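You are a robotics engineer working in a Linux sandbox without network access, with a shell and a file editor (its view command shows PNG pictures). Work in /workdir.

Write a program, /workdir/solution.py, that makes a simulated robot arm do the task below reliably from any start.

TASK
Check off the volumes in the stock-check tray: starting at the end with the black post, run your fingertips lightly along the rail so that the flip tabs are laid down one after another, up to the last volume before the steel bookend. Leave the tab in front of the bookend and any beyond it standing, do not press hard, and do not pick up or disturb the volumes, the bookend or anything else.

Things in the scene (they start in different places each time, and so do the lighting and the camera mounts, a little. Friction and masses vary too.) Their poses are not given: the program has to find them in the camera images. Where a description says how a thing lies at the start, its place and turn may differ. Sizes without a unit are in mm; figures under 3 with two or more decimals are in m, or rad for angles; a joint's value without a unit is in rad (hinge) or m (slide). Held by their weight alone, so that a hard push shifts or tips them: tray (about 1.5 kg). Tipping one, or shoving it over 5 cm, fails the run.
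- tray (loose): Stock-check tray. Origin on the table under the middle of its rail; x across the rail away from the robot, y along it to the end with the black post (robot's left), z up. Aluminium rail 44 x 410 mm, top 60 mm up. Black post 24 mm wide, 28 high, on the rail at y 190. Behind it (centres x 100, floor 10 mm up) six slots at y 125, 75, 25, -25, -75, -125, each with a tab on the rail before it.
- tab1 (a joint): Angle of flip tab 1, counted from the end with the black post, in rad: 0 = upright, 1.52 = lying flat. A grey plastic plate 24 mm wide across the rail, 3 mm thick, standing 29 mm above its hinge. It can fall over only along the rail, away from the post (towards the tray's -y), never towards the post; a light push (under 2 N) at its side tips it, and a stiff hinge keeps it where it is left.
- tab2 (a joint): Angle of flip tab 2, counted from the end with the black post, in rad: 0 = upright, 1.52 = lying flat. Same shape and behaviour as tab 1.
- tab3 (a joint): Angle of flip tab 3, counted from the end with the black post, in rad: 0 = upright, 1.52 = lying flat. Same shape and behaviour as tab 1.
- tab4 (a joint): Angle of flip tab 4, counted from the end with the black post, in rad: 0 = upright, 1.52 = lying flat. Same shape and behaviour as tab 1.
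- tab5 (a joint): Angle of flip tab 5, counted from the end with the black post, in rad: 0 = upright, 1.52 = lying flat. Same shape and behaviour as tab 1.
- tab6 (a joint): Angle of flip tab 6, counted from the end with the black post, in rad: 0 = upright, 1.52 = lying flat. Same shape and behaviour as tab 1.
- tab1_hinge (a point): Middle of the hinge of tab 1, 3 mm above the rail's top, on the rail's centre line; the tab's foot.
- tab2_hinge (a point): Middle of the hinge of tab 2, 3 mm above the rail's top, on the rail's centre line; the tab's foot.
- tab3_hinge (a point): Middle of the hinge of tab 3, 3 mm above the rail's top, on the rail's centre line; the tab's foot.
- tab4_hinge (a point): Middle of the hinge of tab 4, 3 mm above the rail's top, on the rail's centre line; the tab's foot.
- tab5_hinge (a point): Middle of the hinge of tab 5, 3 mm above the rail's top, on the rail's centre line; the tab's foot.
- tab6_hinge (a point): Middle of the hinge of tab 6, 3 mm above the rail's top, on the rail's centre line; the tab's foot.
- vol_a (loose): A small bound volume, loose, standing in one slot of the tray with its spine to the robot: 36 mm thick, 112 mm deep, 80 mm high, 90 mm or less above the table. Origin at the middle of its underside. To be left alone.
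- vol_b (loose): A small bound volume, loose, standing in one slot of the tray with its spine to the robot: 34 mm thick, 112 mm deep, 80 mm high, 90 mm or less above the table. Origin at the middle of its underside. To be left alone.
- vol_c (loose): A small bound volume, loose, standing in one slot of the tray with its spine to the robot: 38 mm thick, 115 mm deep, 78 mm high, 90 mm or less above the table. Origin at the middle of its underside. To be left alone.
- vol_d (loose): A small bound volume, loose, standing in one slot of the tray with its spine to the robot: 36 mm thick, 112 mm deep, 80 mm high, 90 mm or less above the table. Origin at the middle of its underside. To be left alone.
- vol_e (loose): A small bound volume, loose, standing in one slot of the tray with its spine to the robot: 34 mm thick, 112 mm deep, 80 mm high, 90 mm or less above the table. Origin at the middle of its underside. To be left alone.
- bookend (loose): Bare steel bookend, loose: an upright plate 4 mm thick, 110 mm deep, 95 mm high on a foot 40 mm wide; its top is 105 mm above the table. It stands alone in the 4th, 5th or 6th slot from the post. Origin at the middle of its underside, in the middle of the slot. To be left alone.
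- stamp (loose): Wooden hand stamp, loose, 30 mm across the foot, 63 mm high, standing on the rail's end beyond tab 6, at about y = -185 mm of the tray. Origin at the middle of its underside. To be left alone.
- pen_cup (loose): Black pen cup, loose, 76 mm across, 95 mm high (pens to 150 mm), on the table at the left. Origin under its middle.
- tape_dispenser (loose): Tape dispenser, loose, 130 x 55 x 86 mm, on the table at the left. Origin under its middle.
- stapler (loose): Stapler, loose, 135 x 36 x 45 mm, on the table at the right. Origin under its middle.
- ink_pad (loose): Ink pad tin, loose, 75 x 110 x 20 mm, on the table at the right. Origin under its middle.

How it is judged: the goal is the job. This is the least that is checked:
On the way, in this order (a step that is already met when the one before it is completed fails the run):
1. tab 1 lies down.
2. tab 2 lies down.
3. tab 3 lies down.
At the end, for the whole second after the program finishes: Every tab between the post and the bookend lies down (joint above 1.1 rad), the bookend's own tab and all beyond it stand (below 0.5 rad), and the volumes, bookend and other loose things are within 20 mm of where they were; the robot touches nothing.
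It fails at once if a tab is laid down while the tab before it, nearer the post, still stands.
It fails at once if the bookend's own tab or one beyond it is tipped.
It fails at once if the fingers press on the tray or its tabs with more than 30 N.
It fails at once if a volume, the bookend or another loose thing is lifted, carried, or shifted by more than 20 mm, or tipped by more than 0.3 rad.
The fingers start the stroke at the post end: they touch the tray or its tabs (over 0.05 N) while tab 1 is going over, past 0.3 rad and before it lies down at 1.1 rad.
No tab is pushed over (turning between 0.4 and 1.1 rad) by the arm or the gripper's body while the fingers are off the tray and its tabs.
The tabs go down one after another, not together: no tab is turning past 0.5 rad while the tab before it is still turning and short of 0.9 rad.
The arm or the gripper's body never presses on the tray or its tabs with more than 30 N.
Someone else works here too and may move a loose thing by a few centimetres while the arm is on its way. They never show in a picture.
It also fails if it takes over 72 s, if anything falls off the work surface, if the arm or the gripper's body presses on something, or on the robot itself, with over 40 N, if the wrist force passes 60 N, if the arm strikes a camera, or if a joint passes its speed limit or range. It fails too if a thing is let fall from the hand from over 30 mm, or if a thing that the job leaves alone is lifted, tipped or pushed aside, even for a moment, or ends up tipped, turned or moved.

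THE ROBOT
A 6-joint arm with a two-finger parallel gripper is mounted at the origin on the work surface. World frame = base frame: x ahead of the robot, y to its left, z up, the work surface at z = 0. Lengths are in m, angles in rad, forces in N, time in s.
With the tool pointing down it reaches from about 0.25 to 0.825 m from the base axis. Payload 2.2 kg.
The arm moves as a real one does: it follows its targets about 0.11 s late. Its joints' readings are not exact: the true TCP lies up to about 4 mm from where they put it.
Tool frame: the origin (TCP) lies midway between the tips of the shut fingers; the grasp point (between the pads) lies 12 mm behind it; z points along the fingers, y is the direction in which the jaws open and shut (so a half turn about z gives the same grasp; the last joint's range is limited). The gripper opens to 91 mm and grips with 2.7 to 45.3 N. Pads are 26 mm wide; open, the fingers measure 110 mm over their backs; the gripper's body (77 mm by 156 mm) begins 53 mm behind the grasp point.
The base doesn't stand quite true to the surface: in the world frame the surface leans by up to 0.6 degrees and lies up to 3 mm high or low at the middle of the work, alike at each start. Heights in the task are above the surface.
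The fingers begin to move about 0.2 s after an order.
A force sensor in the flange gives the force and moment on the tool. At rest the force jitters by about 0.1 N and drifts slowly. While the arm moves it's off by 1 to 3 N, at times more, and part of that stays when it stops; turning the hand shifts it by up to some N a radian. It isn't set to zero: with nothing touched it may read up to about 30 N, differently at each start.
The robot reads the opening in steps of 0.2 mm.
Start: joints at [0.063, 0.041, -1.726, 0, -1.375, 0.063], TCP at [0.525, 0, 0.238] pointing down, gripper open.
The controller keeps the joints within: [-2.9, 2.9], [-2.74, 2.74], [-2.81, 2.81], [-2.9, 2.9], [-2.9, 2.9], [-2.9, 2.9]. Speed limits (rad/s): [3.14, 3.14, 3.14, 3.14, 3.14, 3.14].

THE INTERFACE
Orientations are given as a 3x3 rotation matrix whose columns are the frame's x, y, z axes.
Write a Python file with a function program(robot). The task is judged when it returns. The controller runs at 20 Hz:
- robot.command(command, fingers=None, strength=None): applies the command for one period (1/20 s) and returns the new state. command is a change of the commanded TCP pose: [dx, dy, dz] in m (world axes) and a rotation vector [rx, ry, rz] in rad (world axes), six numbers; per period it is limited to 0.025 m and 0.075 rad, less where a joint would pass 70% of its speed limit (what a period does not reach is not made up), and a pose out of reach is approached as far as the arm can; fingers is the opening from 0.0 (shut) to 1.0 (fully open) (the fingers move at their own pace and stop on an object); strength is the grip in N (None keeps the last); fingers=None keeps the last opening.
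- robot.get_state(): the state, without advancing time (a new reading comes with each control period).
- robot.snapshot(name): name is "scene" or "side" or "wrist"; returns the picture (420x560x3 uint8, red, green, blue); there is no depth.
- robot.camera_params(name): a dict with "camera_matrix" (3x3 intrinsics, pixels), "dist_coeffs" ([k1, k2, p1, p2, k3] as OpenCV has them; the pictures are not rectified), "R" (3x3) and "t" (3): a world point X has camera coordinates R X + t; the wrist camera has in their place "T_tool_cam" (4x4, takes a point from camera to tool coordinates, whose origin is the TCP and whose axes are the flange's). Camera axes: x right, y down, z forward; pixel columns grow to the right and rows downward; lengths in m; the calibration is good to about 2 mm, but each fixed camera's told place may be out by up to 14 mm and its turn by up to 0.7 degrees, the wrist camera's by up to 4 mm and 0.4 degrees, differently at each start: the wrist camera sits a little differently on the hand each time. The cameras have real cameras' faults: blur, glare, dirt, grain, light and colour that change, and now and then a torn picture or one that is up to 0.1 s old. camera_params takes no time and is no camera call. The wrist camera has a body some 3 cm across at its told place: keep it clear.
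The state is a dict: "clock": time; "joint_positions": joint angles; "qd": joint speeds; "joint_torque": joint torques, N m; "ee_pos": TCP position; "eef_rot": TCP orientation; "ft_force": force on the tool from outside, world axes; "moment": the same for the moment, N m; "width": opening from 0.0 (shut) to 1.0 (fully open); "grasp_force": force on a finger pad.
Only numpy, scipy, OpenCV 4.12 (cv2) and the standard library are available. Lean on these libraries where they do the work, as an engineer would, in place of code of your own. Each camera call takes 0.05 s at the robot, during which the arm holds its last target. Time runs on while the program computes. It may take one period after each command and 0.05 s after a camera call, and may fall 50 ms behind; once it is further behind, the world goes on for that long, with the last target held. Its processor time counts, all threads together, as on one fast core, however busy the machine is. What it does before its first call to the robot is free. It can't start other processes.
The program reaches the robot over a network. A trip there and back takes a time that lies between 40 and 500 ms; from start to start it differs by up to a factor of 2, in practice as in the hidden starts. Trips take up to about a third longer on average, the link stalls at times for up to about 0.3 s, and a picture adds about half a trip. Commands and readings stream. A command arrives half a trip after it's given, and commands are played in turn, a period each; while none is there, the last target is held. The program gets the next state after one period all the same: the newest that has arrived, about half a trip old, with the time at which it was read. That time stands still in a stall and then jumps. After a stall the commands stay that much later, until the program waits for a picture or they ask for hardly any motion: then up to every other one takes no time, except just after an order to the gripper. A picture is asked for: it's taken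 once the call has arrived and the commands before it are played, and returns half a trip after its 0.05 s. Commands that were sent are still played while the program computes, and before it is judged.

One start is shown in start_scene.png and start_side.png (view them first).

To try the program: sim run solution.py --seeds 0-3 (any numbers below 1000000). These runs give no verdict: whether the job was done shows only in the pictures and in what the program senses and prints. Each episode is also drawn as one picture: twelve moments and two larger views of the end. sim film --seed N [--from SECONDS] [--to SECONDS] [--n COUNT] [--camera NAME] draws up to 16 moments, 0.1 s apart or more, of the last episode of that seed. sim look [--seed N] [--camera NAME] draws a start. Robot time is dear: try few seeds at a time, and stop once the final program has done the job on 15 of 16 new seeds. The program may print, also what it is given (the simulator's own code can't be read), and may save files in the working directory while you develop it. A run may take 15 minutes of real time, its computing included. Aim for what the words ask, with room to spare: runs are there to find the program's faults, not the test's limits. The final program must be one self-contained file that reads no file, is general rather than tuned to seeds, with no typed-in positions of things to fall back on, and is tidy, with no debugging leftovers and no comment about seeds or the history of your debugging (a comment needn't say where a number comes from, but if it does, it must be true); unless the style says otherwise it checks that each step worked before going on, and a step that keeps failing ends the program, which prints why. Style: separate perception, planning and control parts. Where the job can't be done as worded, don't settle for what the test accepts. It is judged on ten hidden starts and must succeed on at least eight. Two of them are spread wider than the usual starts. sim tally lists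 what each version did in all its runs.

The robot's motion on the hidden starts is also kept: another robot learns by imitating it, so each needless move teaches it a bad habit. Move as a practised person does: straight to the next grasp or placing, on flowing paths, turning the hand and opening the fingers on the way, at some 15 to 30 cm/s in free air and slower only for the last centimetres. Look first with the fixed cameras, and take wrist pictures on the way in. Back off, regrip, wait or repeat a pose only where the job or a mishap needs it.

View /workdir/start_scene.png

View /workdir/start_side.png

```bash
cd /workdir; ls -la; sim --help; sim run --help; sim look --help; sim film --help; nproc; python3 -c "import cv2,scipy,numpy,sys;print(cv2.__version__,scipy.__version__,numpy.__version__,sys.version)"
```

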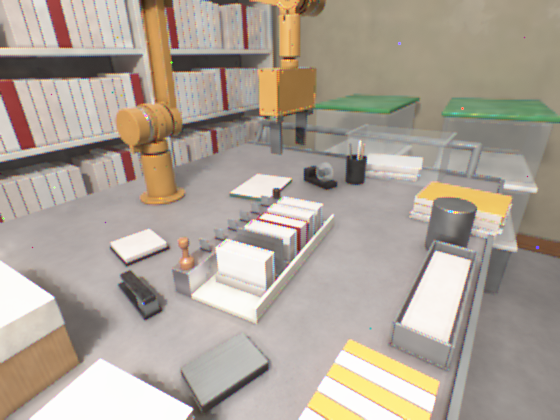

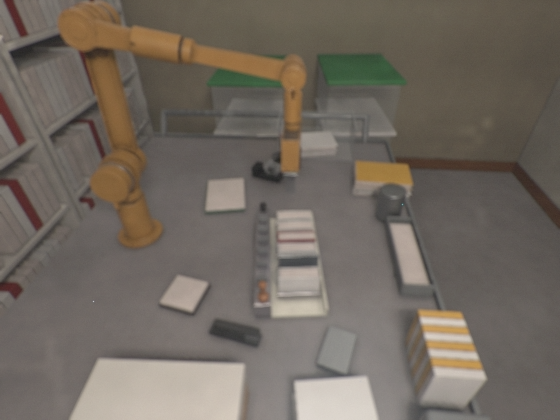

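```text
total 576
drwxr-xr-x  3 agent agent   4096 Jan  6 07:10 .
drwxr-xr-x 23 root  root    4096 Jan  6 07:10 ..
drwxr-xr-x  2 agent agent   4096 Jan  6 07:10 pics
-rw-r--r--  1 agent agent 308484 Jan  1  1970 start_scene.png
-rw-r--r--  1 agent agent 265019 Jan  1  1970 start_side.png
usage: sim [-h] {run,look,film,tally} ...

positional arguments:
  {run,look,film,tally}

options:
  -h, --help            show this help message and exit
usage: sim run [-h] [--seeds SEEDS] [--film] program

positional arguments:
  program

options:
  -h, --help     show this help message and exit
  --seeds SEEDS
  --film
usage: sim look [-h] [--seed SEED] [--camera CAMERA]

options:
  -h, --help       show this help message and exit
  --seed SEED
  --camera CAMERA
usage: sim film [-h] [--seed SEED] [--from START] [--to STOP] [--n N]
                [--camera CAMERA]

options:
  -h, --help       show this help message and exit
  --seed SEED
  --from START
  --to STOP
  --n N
  --camera CAMERA
4
4.12.0 1.16.1 2.3.5 3.13.15 (main, Aug  5 2026, 12:25:43) [GCC 15.3.0]
```

```bash
cd /workdir; ls pics; for s in 0 1 2; do sim look --seed $s; done; sim look --seed 0 --camera wrist; ls pics; sim tally
```

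```text
picture: /workdir/pics/look_1.png
picture: /workdir/pics/look_2.png
picture: /workdir/pics/look_3.png
picture: /workdir/pics/look_4.png
look_1.png
look_2.png
look_3.png
look_4.png
no runs yet
```

View /workdir/pics/look_1.png

View /workdir/pics/look_2.png

View /workdir/pics/look_4.png

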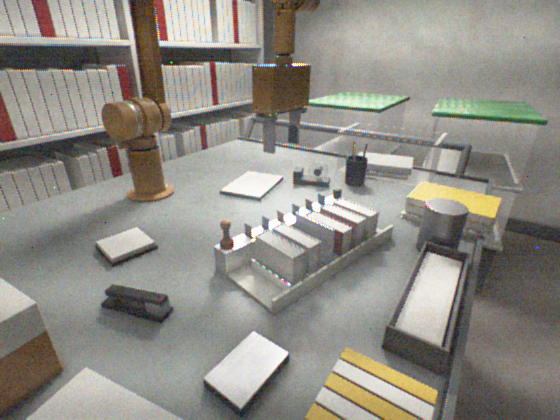

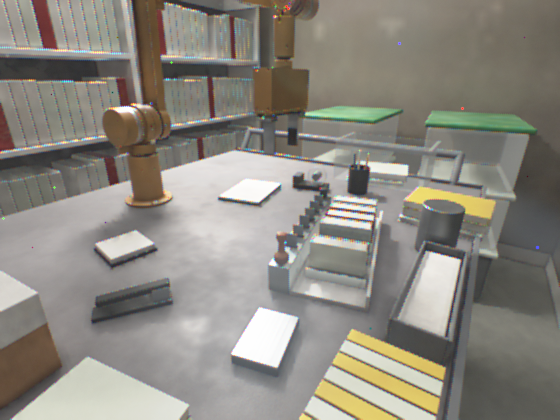

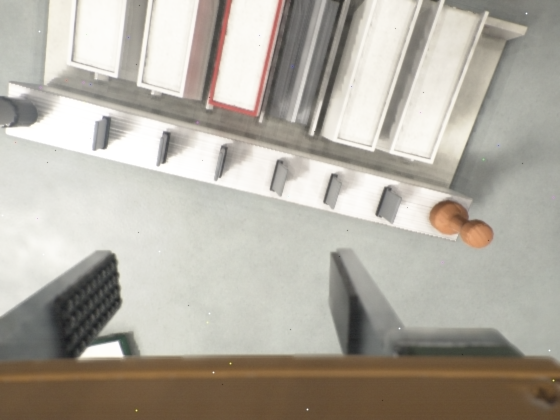

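```bash
cd /workdir; mkdir -p data; cat > probe.py <<'E'
import numpy as np, pickle, glob, time
def program(robot):
    d={}
    d['state']=robot.get_state()
    for n in ['wrist','scene','side']:
        d[n]=robot.snapshot(n); d[n+'_p']=robot.camera_params(n)
        print(n,robot.get_state()['clock'])
    d['state2']=robot.get_state()
    k=len(glob.glob('/workdir/data/p*.pkl'))
    import hashlib
    h=hashlib.md5(d['wrist'].tobytes()).hexdigest()[:6]
    pickle.dump(d,open('/workdir/data/p%02d_%s.pkl'%(k,h),'wb'))
    print(k,h)
    if k==0:
        print(d['state']); print([d[n+'_p'] for n in ['wrist','scene','side']])
E
sim run probe.py --seeds 0-0; sim run probe.py --seeds 1-11; ls data
```

```text
seed 0: ran (2.45 s)
  peaks (forces smoothed over 0.04 s; joint_speed as a share of its limit): {'wrist_N': 0.01, 'joint_speed': 0.0}
  printed:
    wrist 0.2667
    scene 0.65
    side 1.0333
    0 12503c
    {'clock': 0.0, 'joint_positions': array([ 6.26024980e-02,  4.16272414e-02, -1.72704941e+00,  1.39384129e-04,
           -1.37459008e+00,  6.25904756e-02]), 'qd': array([ 6.28484216e-04, -2.20666604e-05, -1.44925589e-03, -1.95245048e-05,
            1.76935687e-03, -1.01760912e-04]), 'joint_torque': array([-6.74149764e-02, -1.98658807e+01,  1.27472917e+01, -4.82534173e-01,
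           -2.91301539e-02,  3.04387466e-03]), 'ee_pos': array([5.24589819e-01, 2.03175770e-05, 2.37644477e-01]), 'eef_rot': array([[ 9.99998590e-01, -1.52914576e-05, -1.67935559e-03],
           [-1.52382289e-05, -9.99999999e-01,  3.17087129e-05],
           [-1.67935607e-03, -3.16830778e-05, -9.99998589e-01]]), 'ft_force': array([ 2.90195439,  5.19697079, -8.68064795]), 'moment': array([ 0.09902278, -0.07858784, -0.01331273]), 'grasp_force': 0.0, 'width': 1.0003285151116952}
    [{'camera_matrix': array([[369.36666667,   0.        , 276.93333333],
           [  0.        , 369.36666667, 209.61666667],
           [  0.        ,   0.        ,   1.        ]]), 'dist_coeffs': array([0.043, 0.   , 0.   , 0.   , 0.   ]), 'T_tool_cam': array([[-6.06235719e-04, -9.67938549e-01, -2.51186382e-01,
             6.64112830e-02],
           [ 9.99999810e-01, -5.58722322e-04, -2.60470850e-04,
             2.43334413e-02],
           [ 1.11776338e-04, -2.51186492e-01,  9.67938704e-01,
            -1.51478058e-01],
           [ 0.00000000e+00,  0.00000000e+00,  0.00000000e+00,
             1.00000000e+00]])}, {'camera_matrix': array([[321.72,   0.  , 279.5 ],
           [  0.  , 321.72, 209.5 ],
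           [  0.  ,   0.  ,   1.  ]]), 'dist_coeffs': array([0., 0., 0., 0., 0.]), 'R': array([[ 0.83936949,  0.54351777,  0.00687705],
           [ 0.23702126, -0.35459421, -0.90447989],
           [-0.48916233,  0.76082283, -0.42646083]]), 't': array([-0.43576118, -0.0378497 ,  1.09880352])}, {'camera_matrix': array([[342.5275 ,   0.     , 281.66125],
           [  0.     , 342.1425 , 211.5825 ],
           [  0.     ,   0.     ,   1.     ]]), 'dist_coeffs': array([-0.05175,  0.06278,  0.00049,  0.00097, -0.02126]), 'R': array([[ 0.99476856,  0.10200521,  0.00551714],
           [ 0.0678241 , -0.61911399, -0.78236677],
           [-0.07638975,  0.77864806, -0.62279354]]), 't': array([-0.50224004,  0.03782104,  1.19238702])}]
1 run
seed 1: ran (2.31 s)
  peaks (forces smoothed over 0.04 s; joint_speed as a share of its limit): {'wrist_N': 0.01, 'joint_speed': 0.0}
  printed:
    wrist 0.225
    scene 0.5667
    side 0.9083
    2 2ec095
seed 2: ran (2.2 s)
  peaks (forces smoothed over 0.04 s; joint_speed as a share of its limit): {'wrist_N': 0.01, 'joint_speed': 0.0}
  printed:
    wrist 0.2167
    scene 0.5083
    side 0.8167
    1 0cbfa9
seed 3: ran (2.28 s)
  peaks (forces smoothed over 0.04 s; joint_speed as a share of its limit): {'wrist_N': 0.01, 'joint_speed': 0.0}
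  printed:
    wrist 0.225
    scene 0.5583
    side 0.8833
    3 c9d9ad
seed 4: ran (2.48 s)
  peaks (forces smoothed over 0.04 s; joint_speed as a share of its limit): {'wrist_N': 0.01, 'joint_speed': 0.0}
  printed:
    wrist 0.2583
    scene 0.6667
    side 1.075
    4 836223
seed 5: ran (2.07 s)
  peaks (forces smoothed over 0.04 s; joint_speed as a share of its limit): {'wrist_N': 0.01, 'joint_speed': 0.0}
  printed:
    wrist 0.1917
    scene 0.45
    side 0.7
    5 d1c46e
seed 6: ran (2.1 s)
  peaks (forces smoothed over 0.04 s; joint_speed as a share of its limit): {'wrist_N': 0.01, 'joint_speed': 0.0}
  printed:
    wrist 0.2
    scene 0.4583
    side 0.7333
    6 7c8c81
seed 7: ran (2.33 s)
  peaks (forces smoothed over 0.04 s; joint_speed as a share of its limit): {'wrist_N': 0.01, 'joint_speed': 0.0}
  printed:
    wrist 0.2417
    scene 0.5917
    side 0.9333
    7 2747bd
seed 8: ran (2.37 s)
  peaks (forces smoothed over 0.04 s; joint_speed as a share of its limit): {'wrist_N': 0.01, 'joint_speed': 0.0}
  printed:
    wrist 0.2667
    scene 0.625
    side 0.9583
    8 6f4ffb
seed 9: ran (2.47 s)
  peaks (forces smoothed over 0.04 s; joint_speed as a share of its limit): {'wrist_N': 0.01, 'joint_speed': 0.0}
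  printed:
    wrist 0.2833
    scene 0.6667
    side 1.0583
    9 b2084e
seed 10: ran (2.15 s)
  peaks (forces smoothed over 0.04 s; joint_speed as a share of its limit): {'wrist_N': 0.01, 'joint_speed': 0.0}
  printed:
    wrist 0.2083
    scene 0.475
    side 0.775
    10 52bab4
seed 11: ran (2.27 s)
  peaks (forces smoothed over 0.04 s; joint_speed as a share of its limit): {'wrist_N': 0.01, 'joint_speed': 0.0}
  printed:
    wrist 0.2167
    scene 0.525
    side 0.875
    11 a760a6
11 run
p00_12503c.pkl
p01_0cbfa9.pkl
p02_2ec095.pkl
p03_c9d9ad.pkl
p04_836223.pkl
p05_d1c46e.pkl
p06_7c8c81.pkl
p07_2747bd.pkl
p08_6f4ffb.pkl
p09_b2084e.pkl
p10_52bab4.pkl
p11_a760a6.pkl
```

```bash
cd /workdir; cat > mont.py <<'E'
import pickle,glob,cv2,numpy as np
D=[pickle.load(open(f,'rb')) for f in sorted(glob.glob('data/p*.pkl'))]
for n in ['wrist','scene','side']:
    ims=[d[n][:,:,::-1] for d in D]
    cv2.imwrite('pics/m_%s.png'%n,np.vstack([np.hstack(ims[i:i+3]) for i in range(0,12,3)]))
for d in D:
    print(np.round(d['wrist_p']['T_tool_cam'][:3,3],4),np.round(-d['scene_p']['R'].T@d['scene_p']['t'],3),np.round(-d['side_p']['R'].T@d['side_p']['t'],3),d['wrist_p']['camera_matrix'][0,0],d['state']['ee_pos'].round(4))
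E
python3 mont.py
```

View /workdir/pics/m_wrist.png

View /workdir/pics/m_side.png

View /workdir/pics/m_scene.png

```text
[ 0.0664  0.0243 -0.1515] [ 0.912 -0.613  0.437] [ 0.588 -0.854  0.775] 369.36666666666673 [0.5246 0.     0.2376]
[ 0.0664  0.0243 -0.1515] [ 0.928 -0.598  0.414] [ 0.587 -0.832  0.815] 369.36666666666673 [0.5246 0.     0.2376]
[ 0.0664  0.0243 -0.1515] [ 0.919 -0.634  0.393] [ 0.588 -0.84   0.792] 369.36666666666673 [0.5246 0.     0.2376]
[ 0.0664  0.0243 -0.1515] [ 0.931 -0.613  0.417] [ 0.567 -0.822  0.78 ] 369.36666666666673 [0.5246 0.     0.2376]
[ 0.0664  0.0243 -0.1515] [ 0.927 -0.591  0.424] [ 0.602 -0.871  0.806] 369.36666666666673 [0.5246 0.     0.2376]
[ 0.0664  0.0243 -0.1515] [ 0.923 -0.62   0.421] [ 0.565 -0.843  0.8  ] 369.36666666666673 [0.5246 0.     0.2376]
[ 0.0664  0.0243 -0.1515] [ 0.916 -0.613  0.429] [ 0.585 -0.844  0.795] 369.36666666666673 [0.5246 0.     0.2376]
[ 0.0664  0.0243 -0.1515] [ 0.903 -0.621  0.394] [ 0.568 -0.853  0.8  ] 369.36666666666673 [0.5246 0.     0.2376]
[ 0.0664  0.0243 -0.1515] [ 0.949 -0.609  0.393] [ 0.599 -0.856  0.82 ] 369.36666666666673 [0.5246 0.     0.2376]
[ 0.0664  0.0243 -0.1515] [ 0.915 -0.601  0.406] [ 0.6   -0.835  0.795] 369.36666666666673 [0.5246 0.     0.2376]
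[ 0.0664  0.0243 -0.1515] [ 0.916 -0.6    0.42 ] [ 0.602 -0.827  0.818] 369.36666666666673 [0.5246 0.     0.2376]
[ 0.0664  0.0243 -0.1515] [ 0.906 -0.594  0.416] [ 0.598 -0.857  0.826] 369.36666666666673 [0.5246 0.     0.2376]
```

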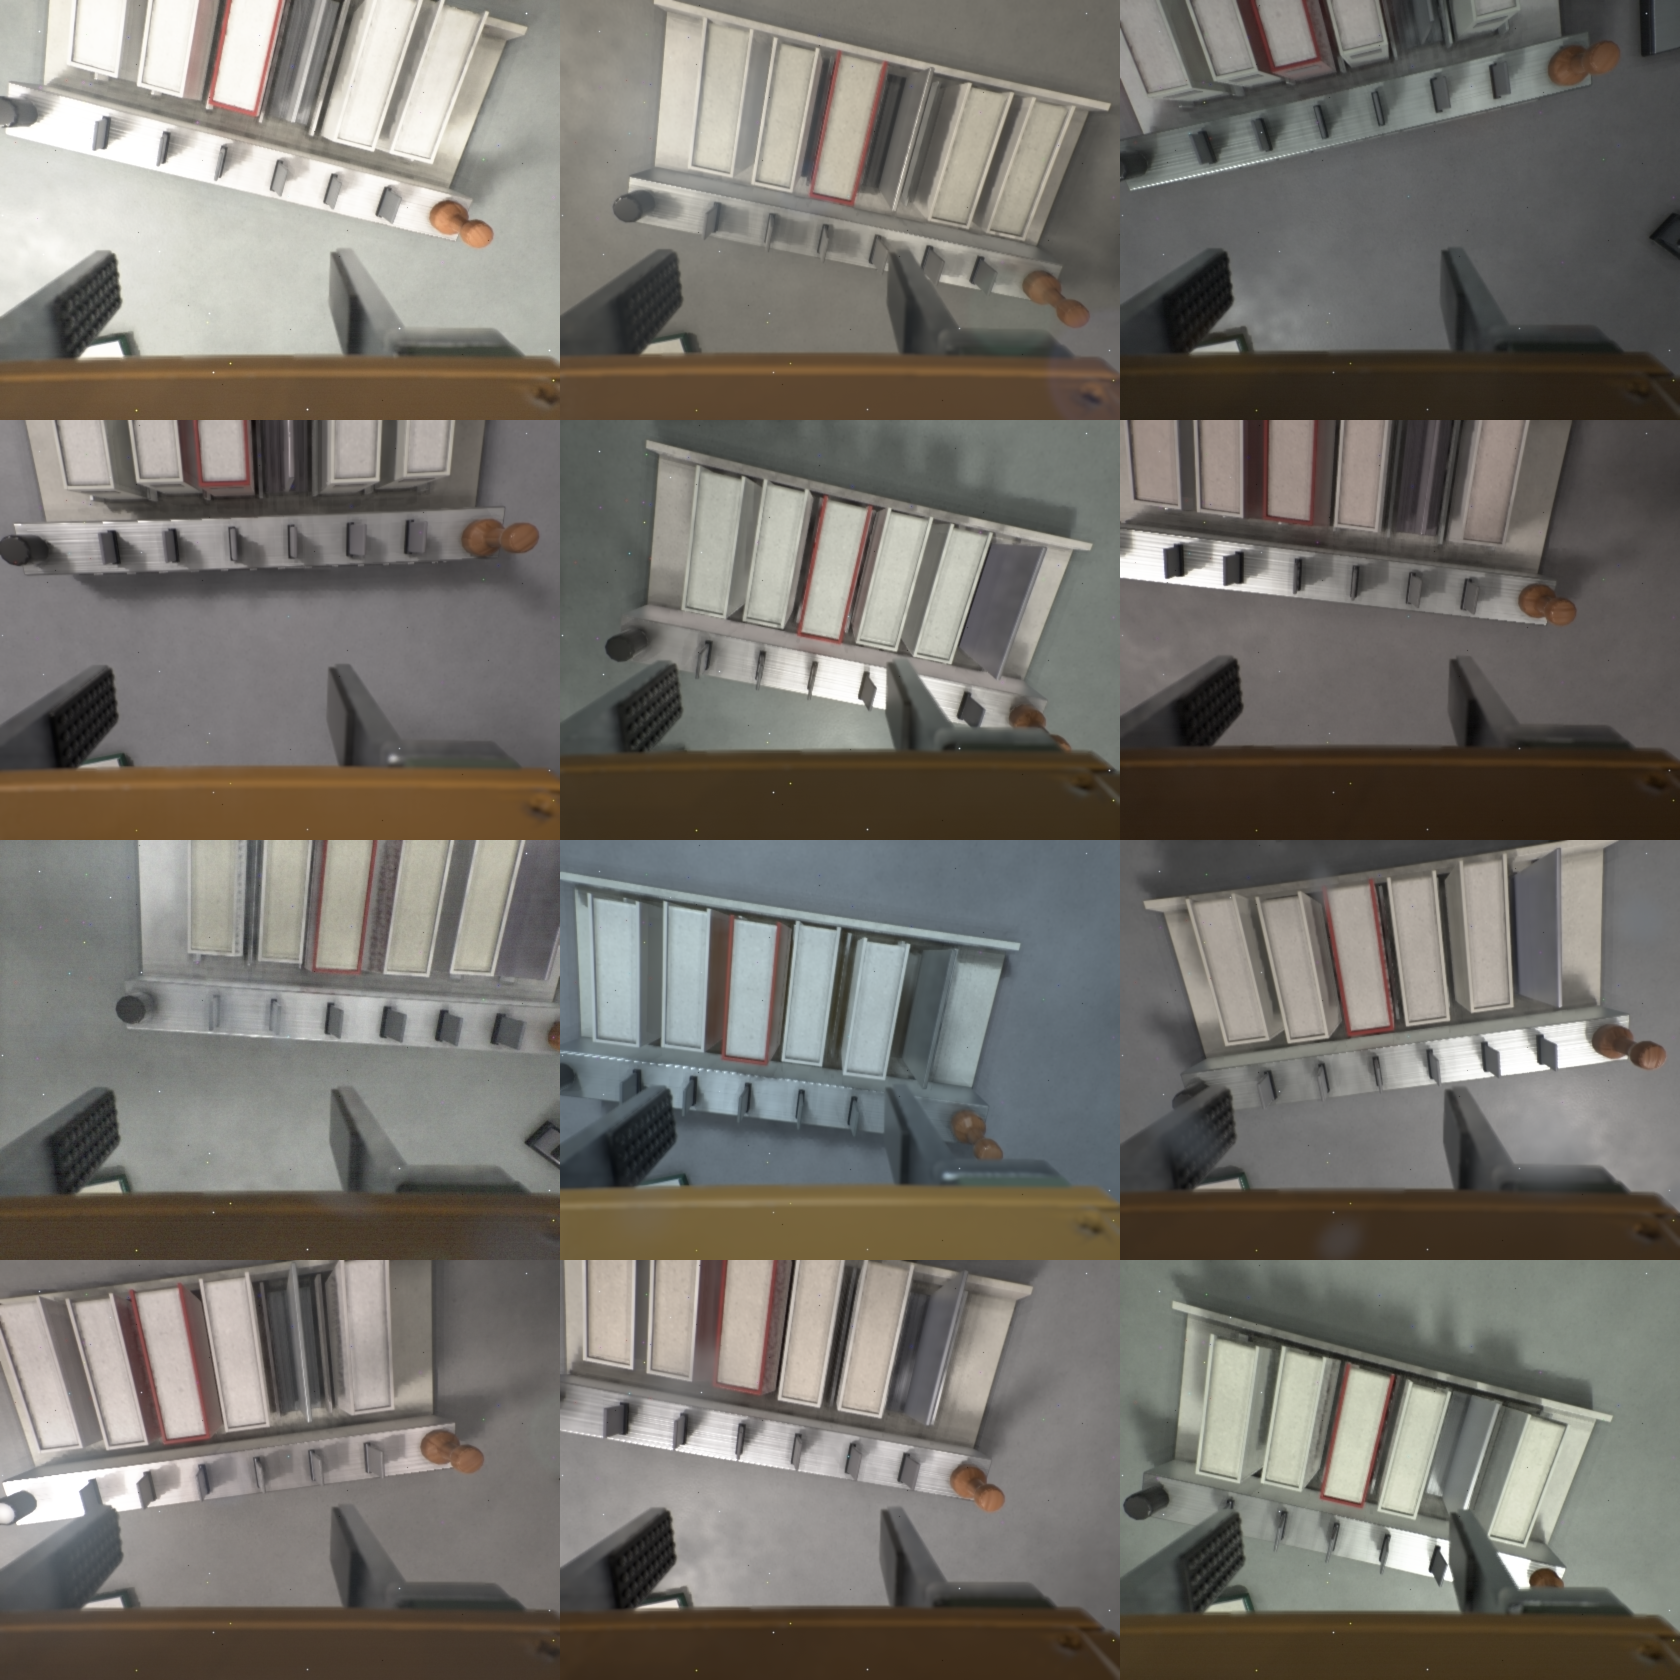

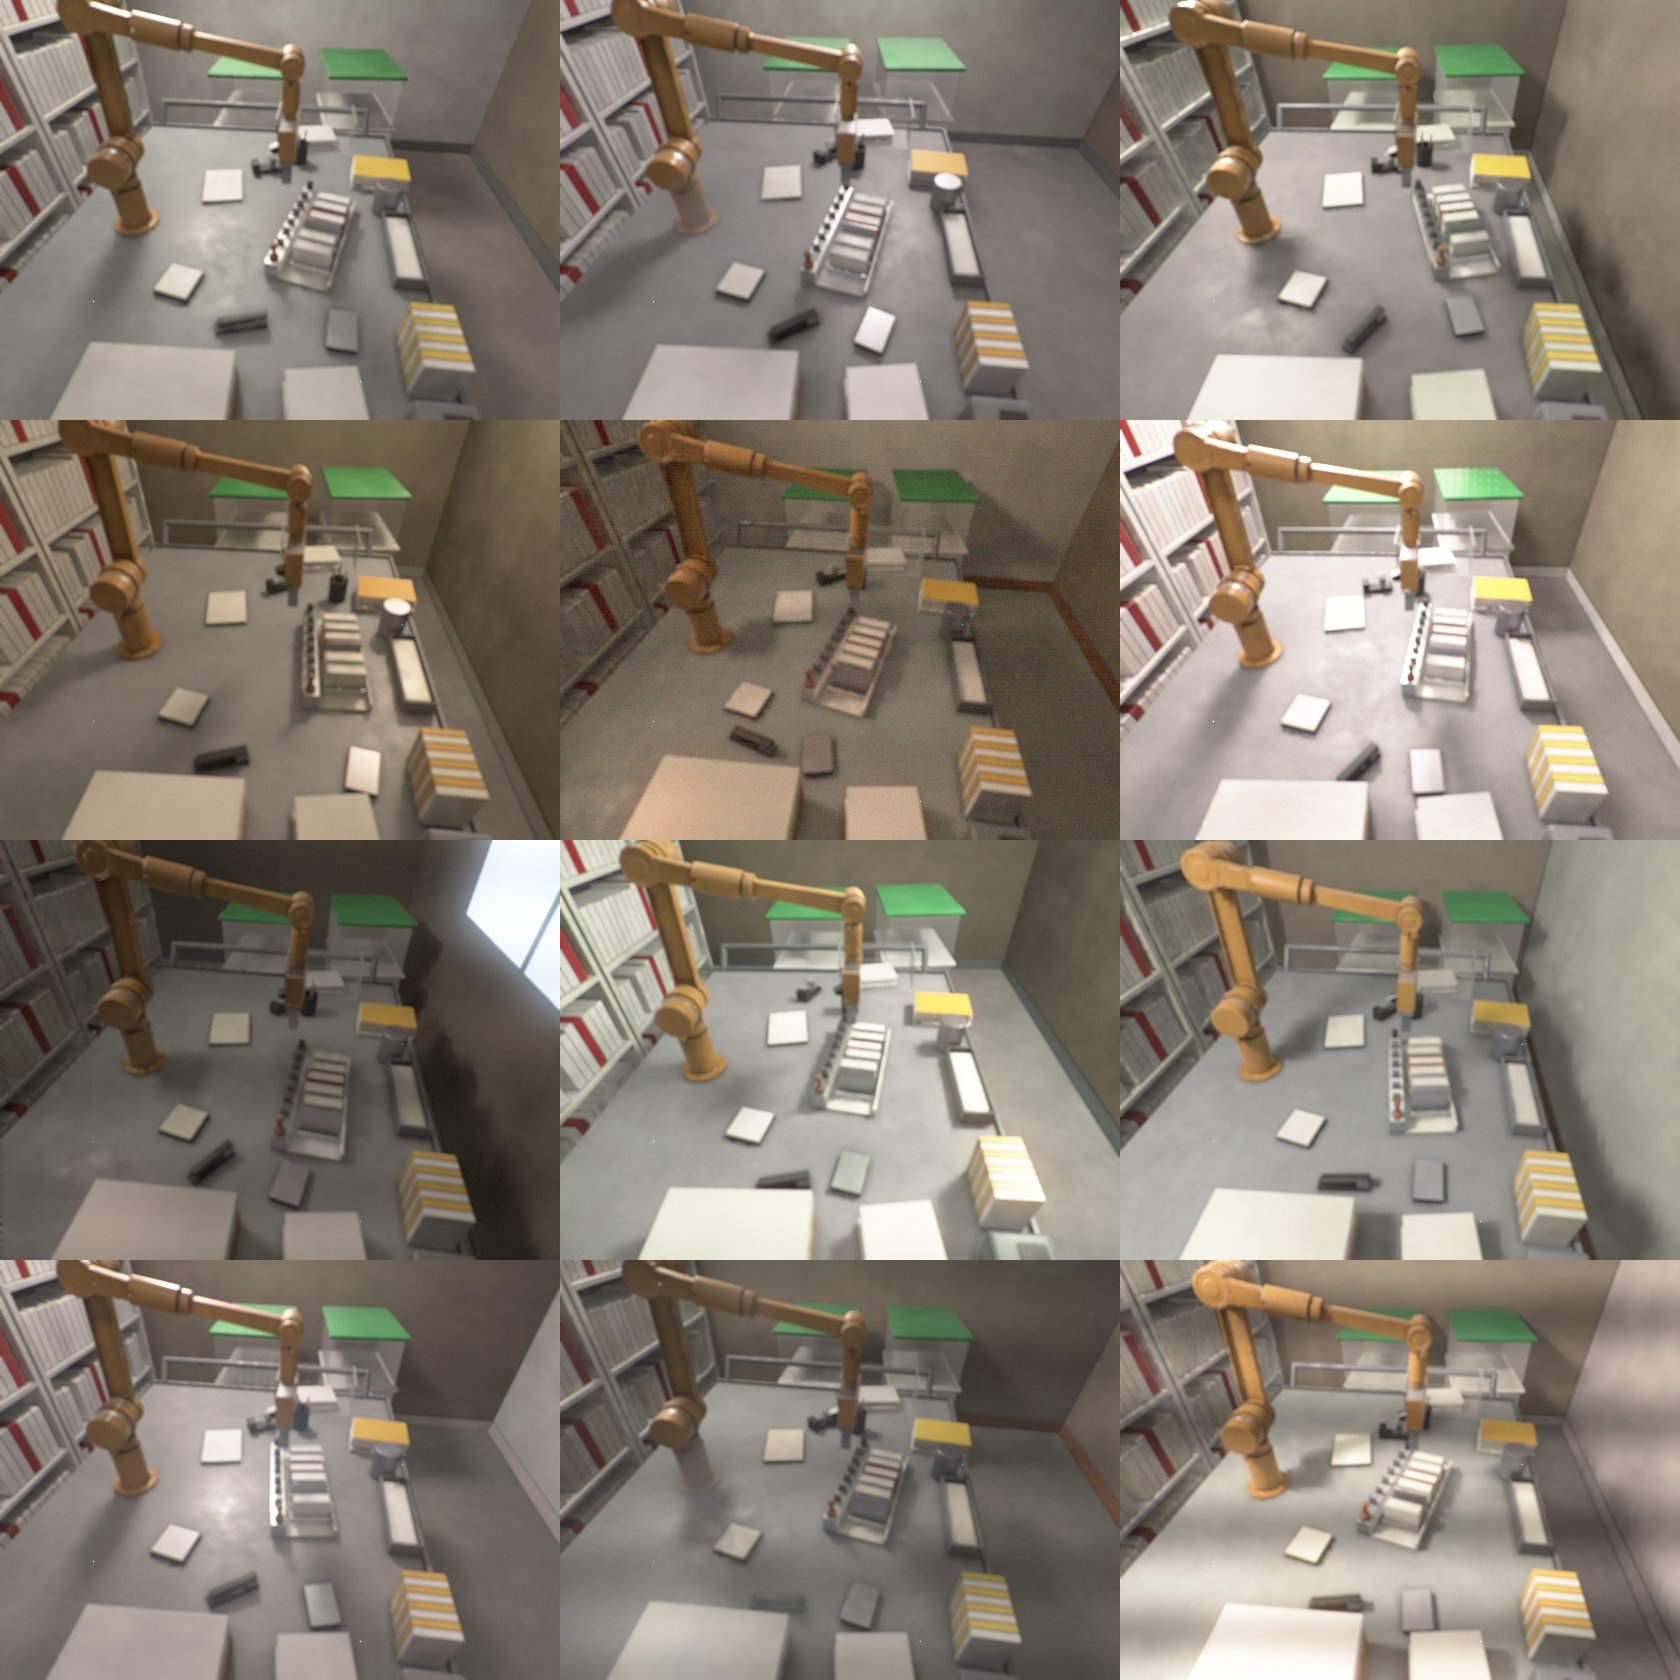

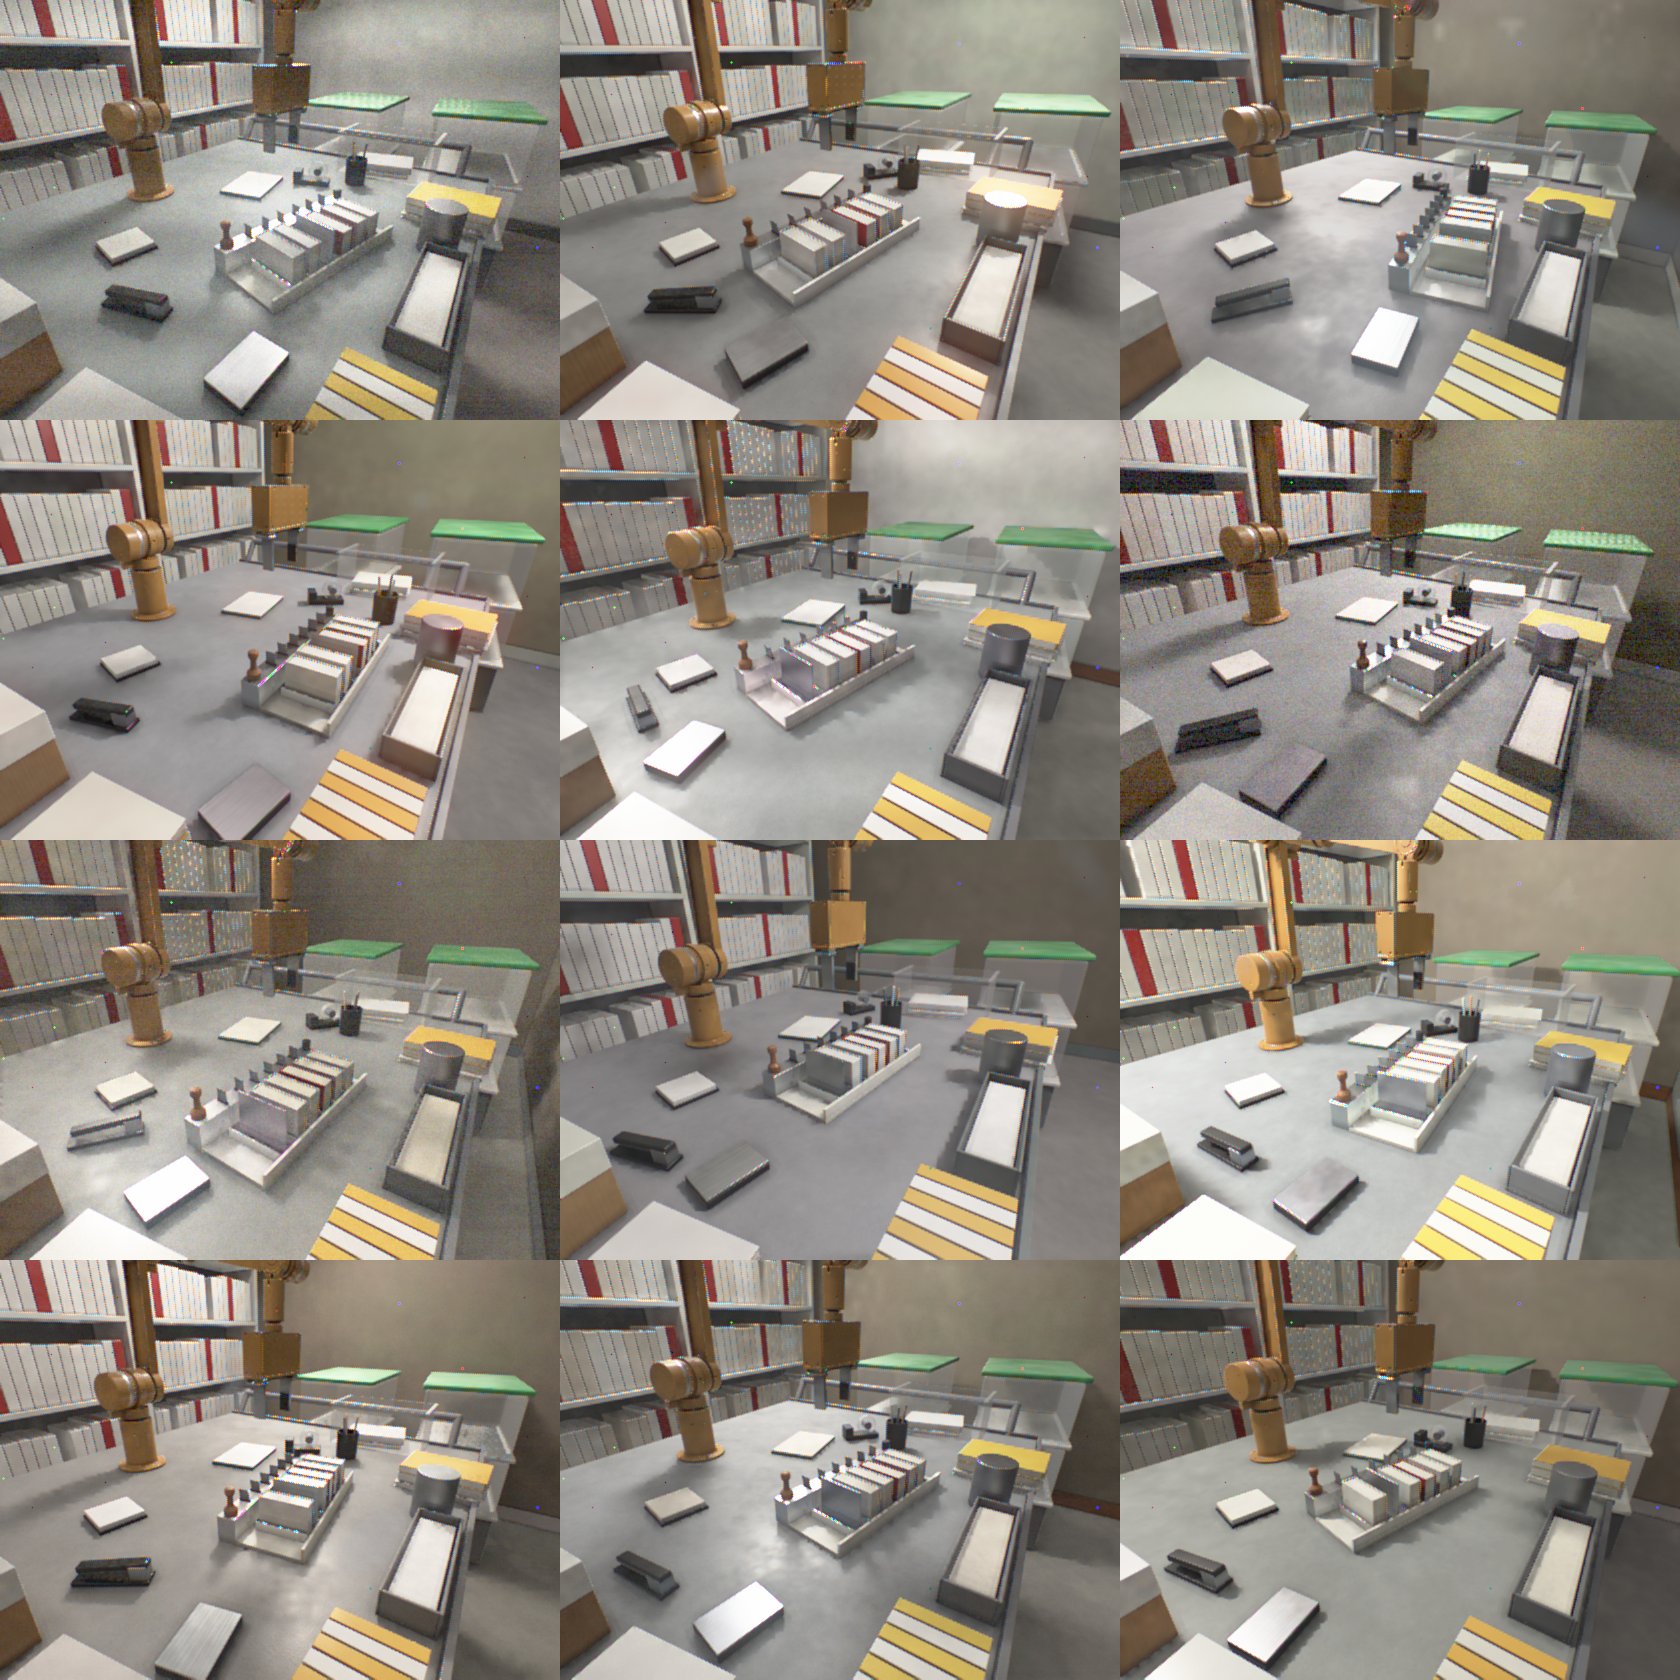

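```bash
cd /workdir; cat > meas.py <<'E'
import pickle,glob,cv2,numpy as np
from scipy.optimize import least_squares
D=[pickle.load(open(f,'rb')) for f in sorted(glob.glob('data/p*.pkl'))]
for k in (2,4):
    cv2.imwrite('pics/big%d.png'%k,cv2.resize(D[k]['wrist'][:360,:,::-1],None,fx=3,fy=3,interpolation=cv2.INTER_CUBIC))
cv2.imwrite('pics/bigs.png',np.vstack([cv2.resize(D[k]['scene'][170:330,160:420,::-1],None,fx=5,fy=5,interpolation=cv2.INTER_CUBIC) for k in (2,8)]))
E
python3 meas.py
```

View /workdir/pics/big2.png

View /workdir/pics/bigs.png

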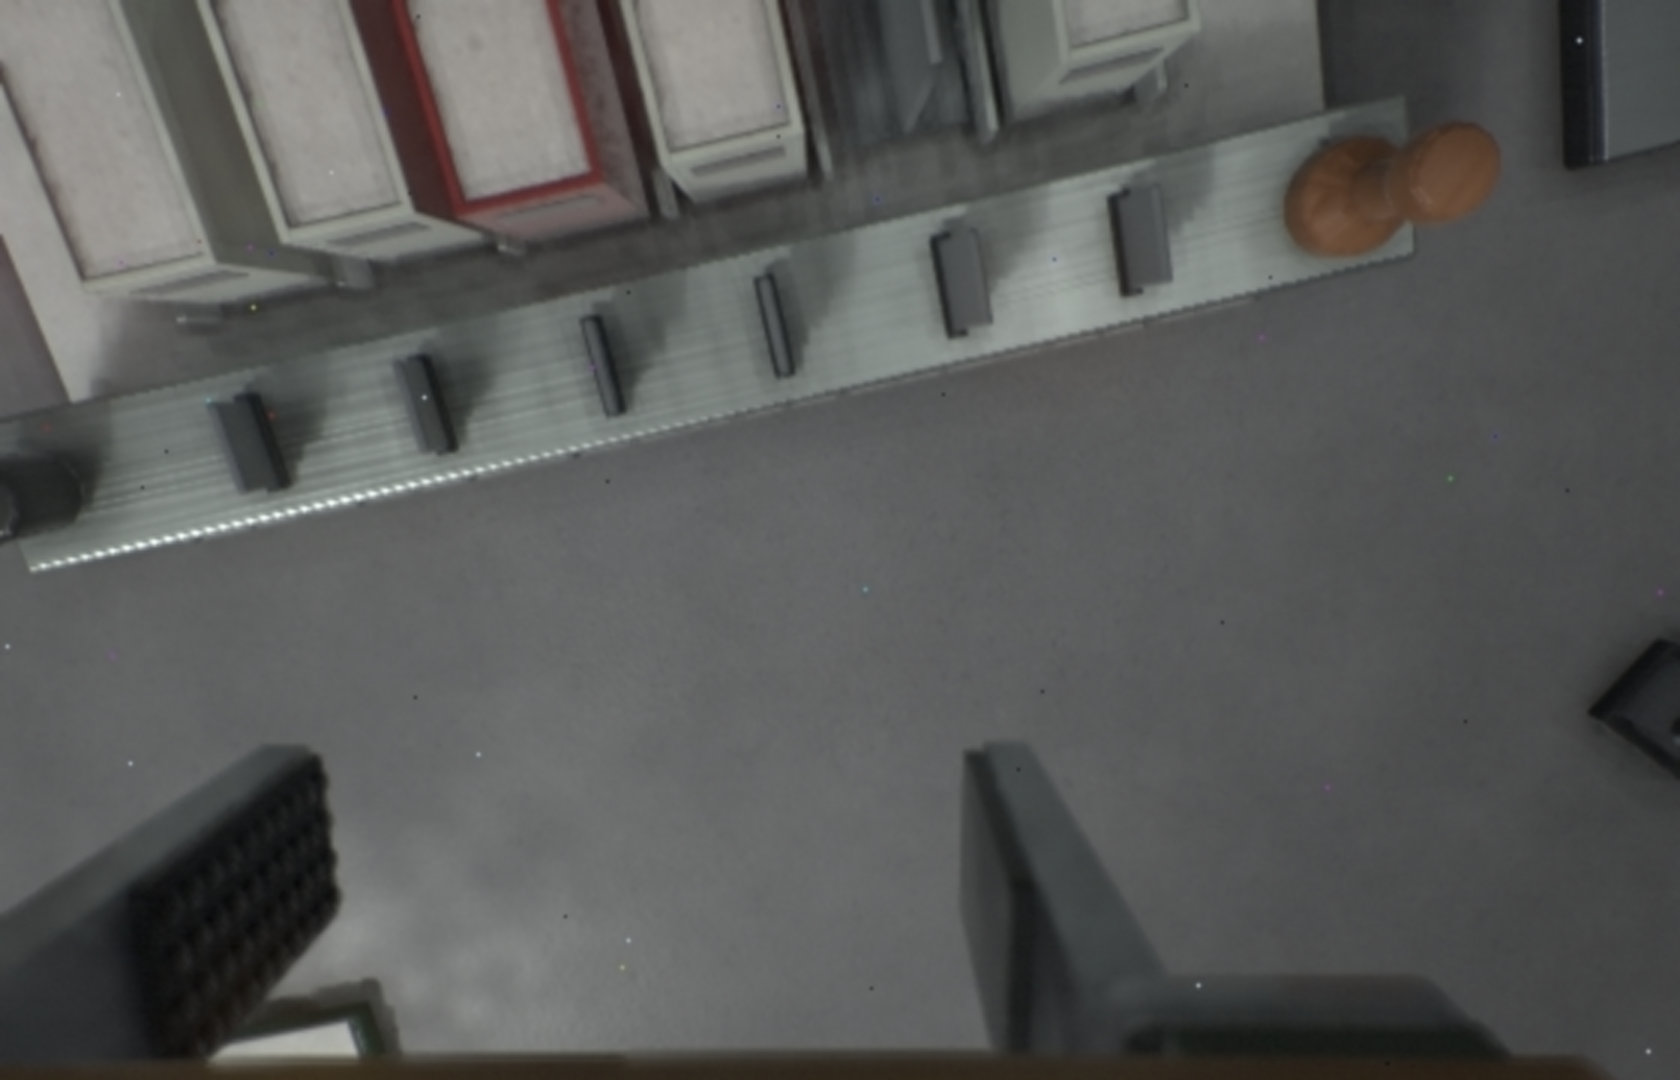

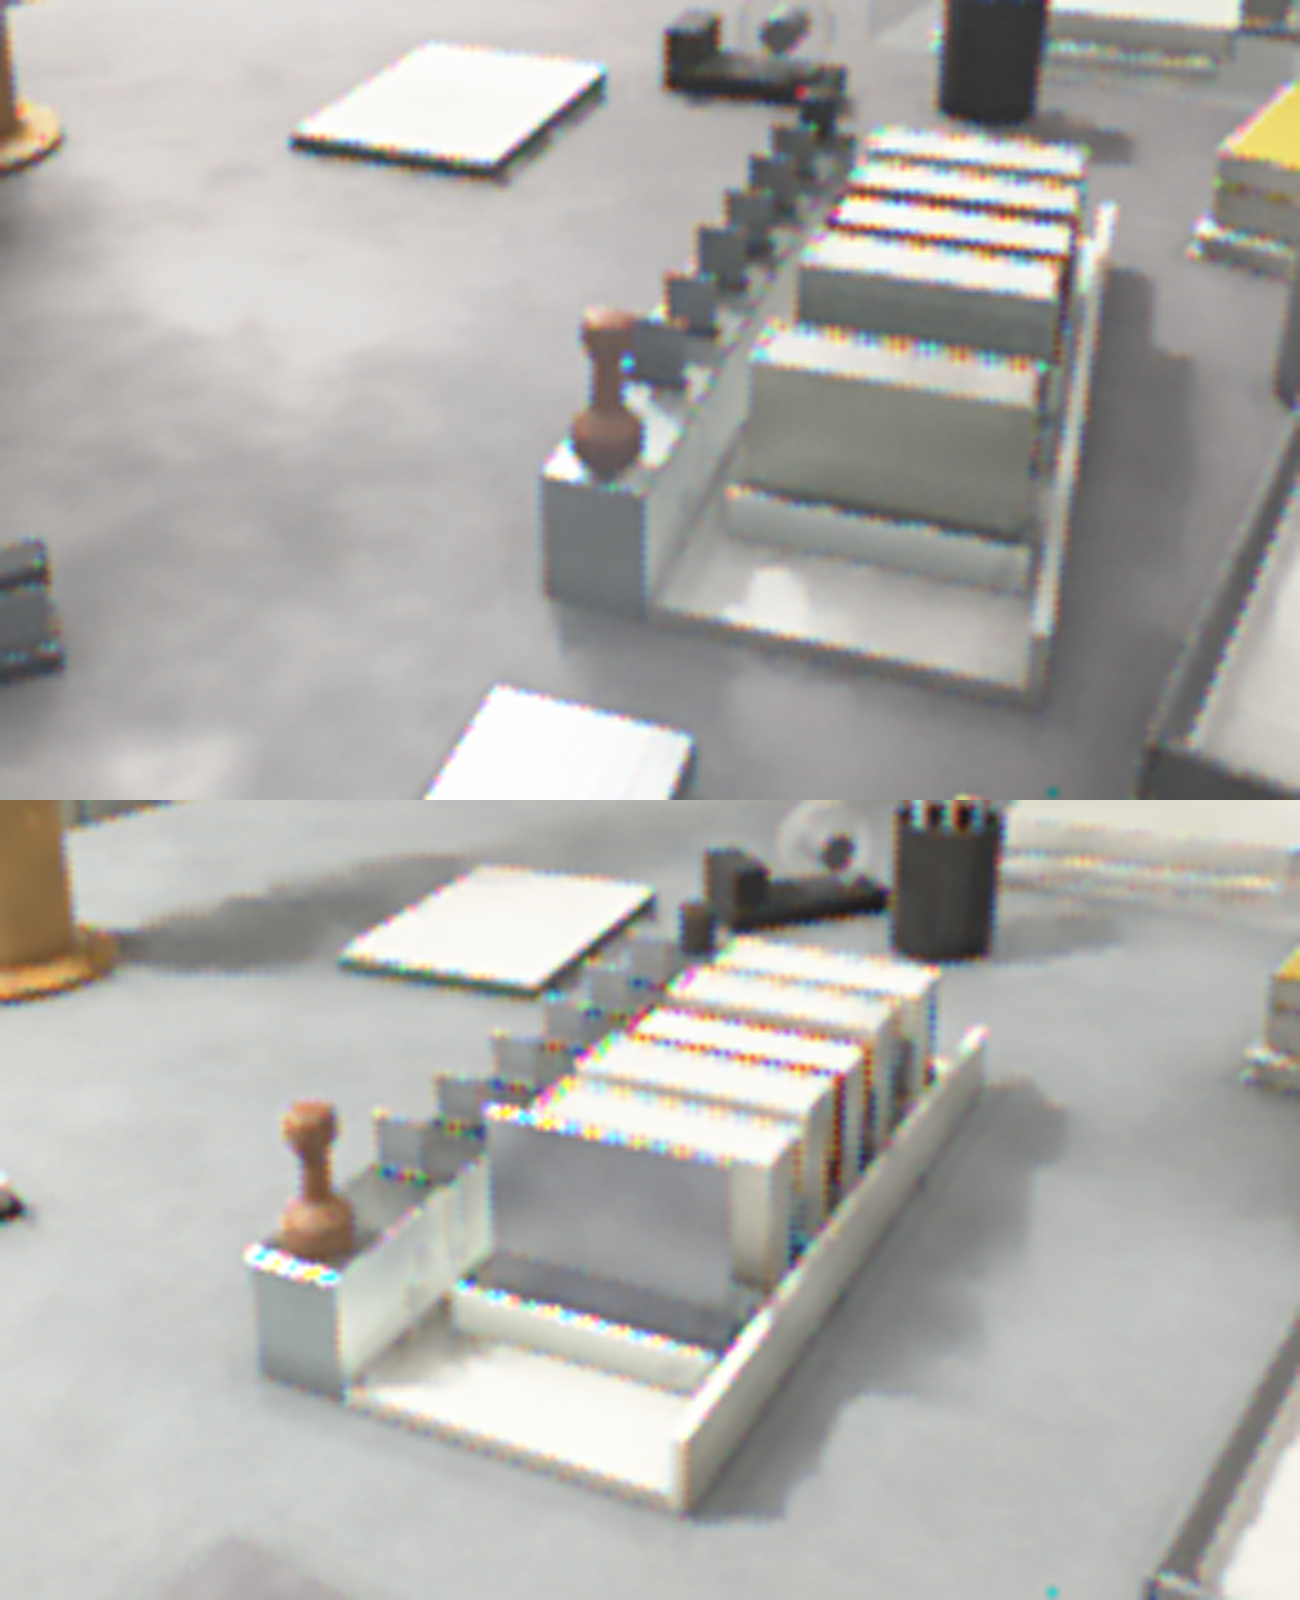

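```bash
cd /workdir; python3 -c "
import pickle,glob,cv2
D=[pickle.load(open(f,'rb')) for f in sorted(glob.glob('data/p*.pkl'))]
cv2.imwrite('pics/big1.png',cv2.resize(D[1]['wrist'][:360,:,::-1],None,fx=3,fy=3,interpolation=cv2.INTER_CUBIC))"
```

View /workdir/pics/big1.png

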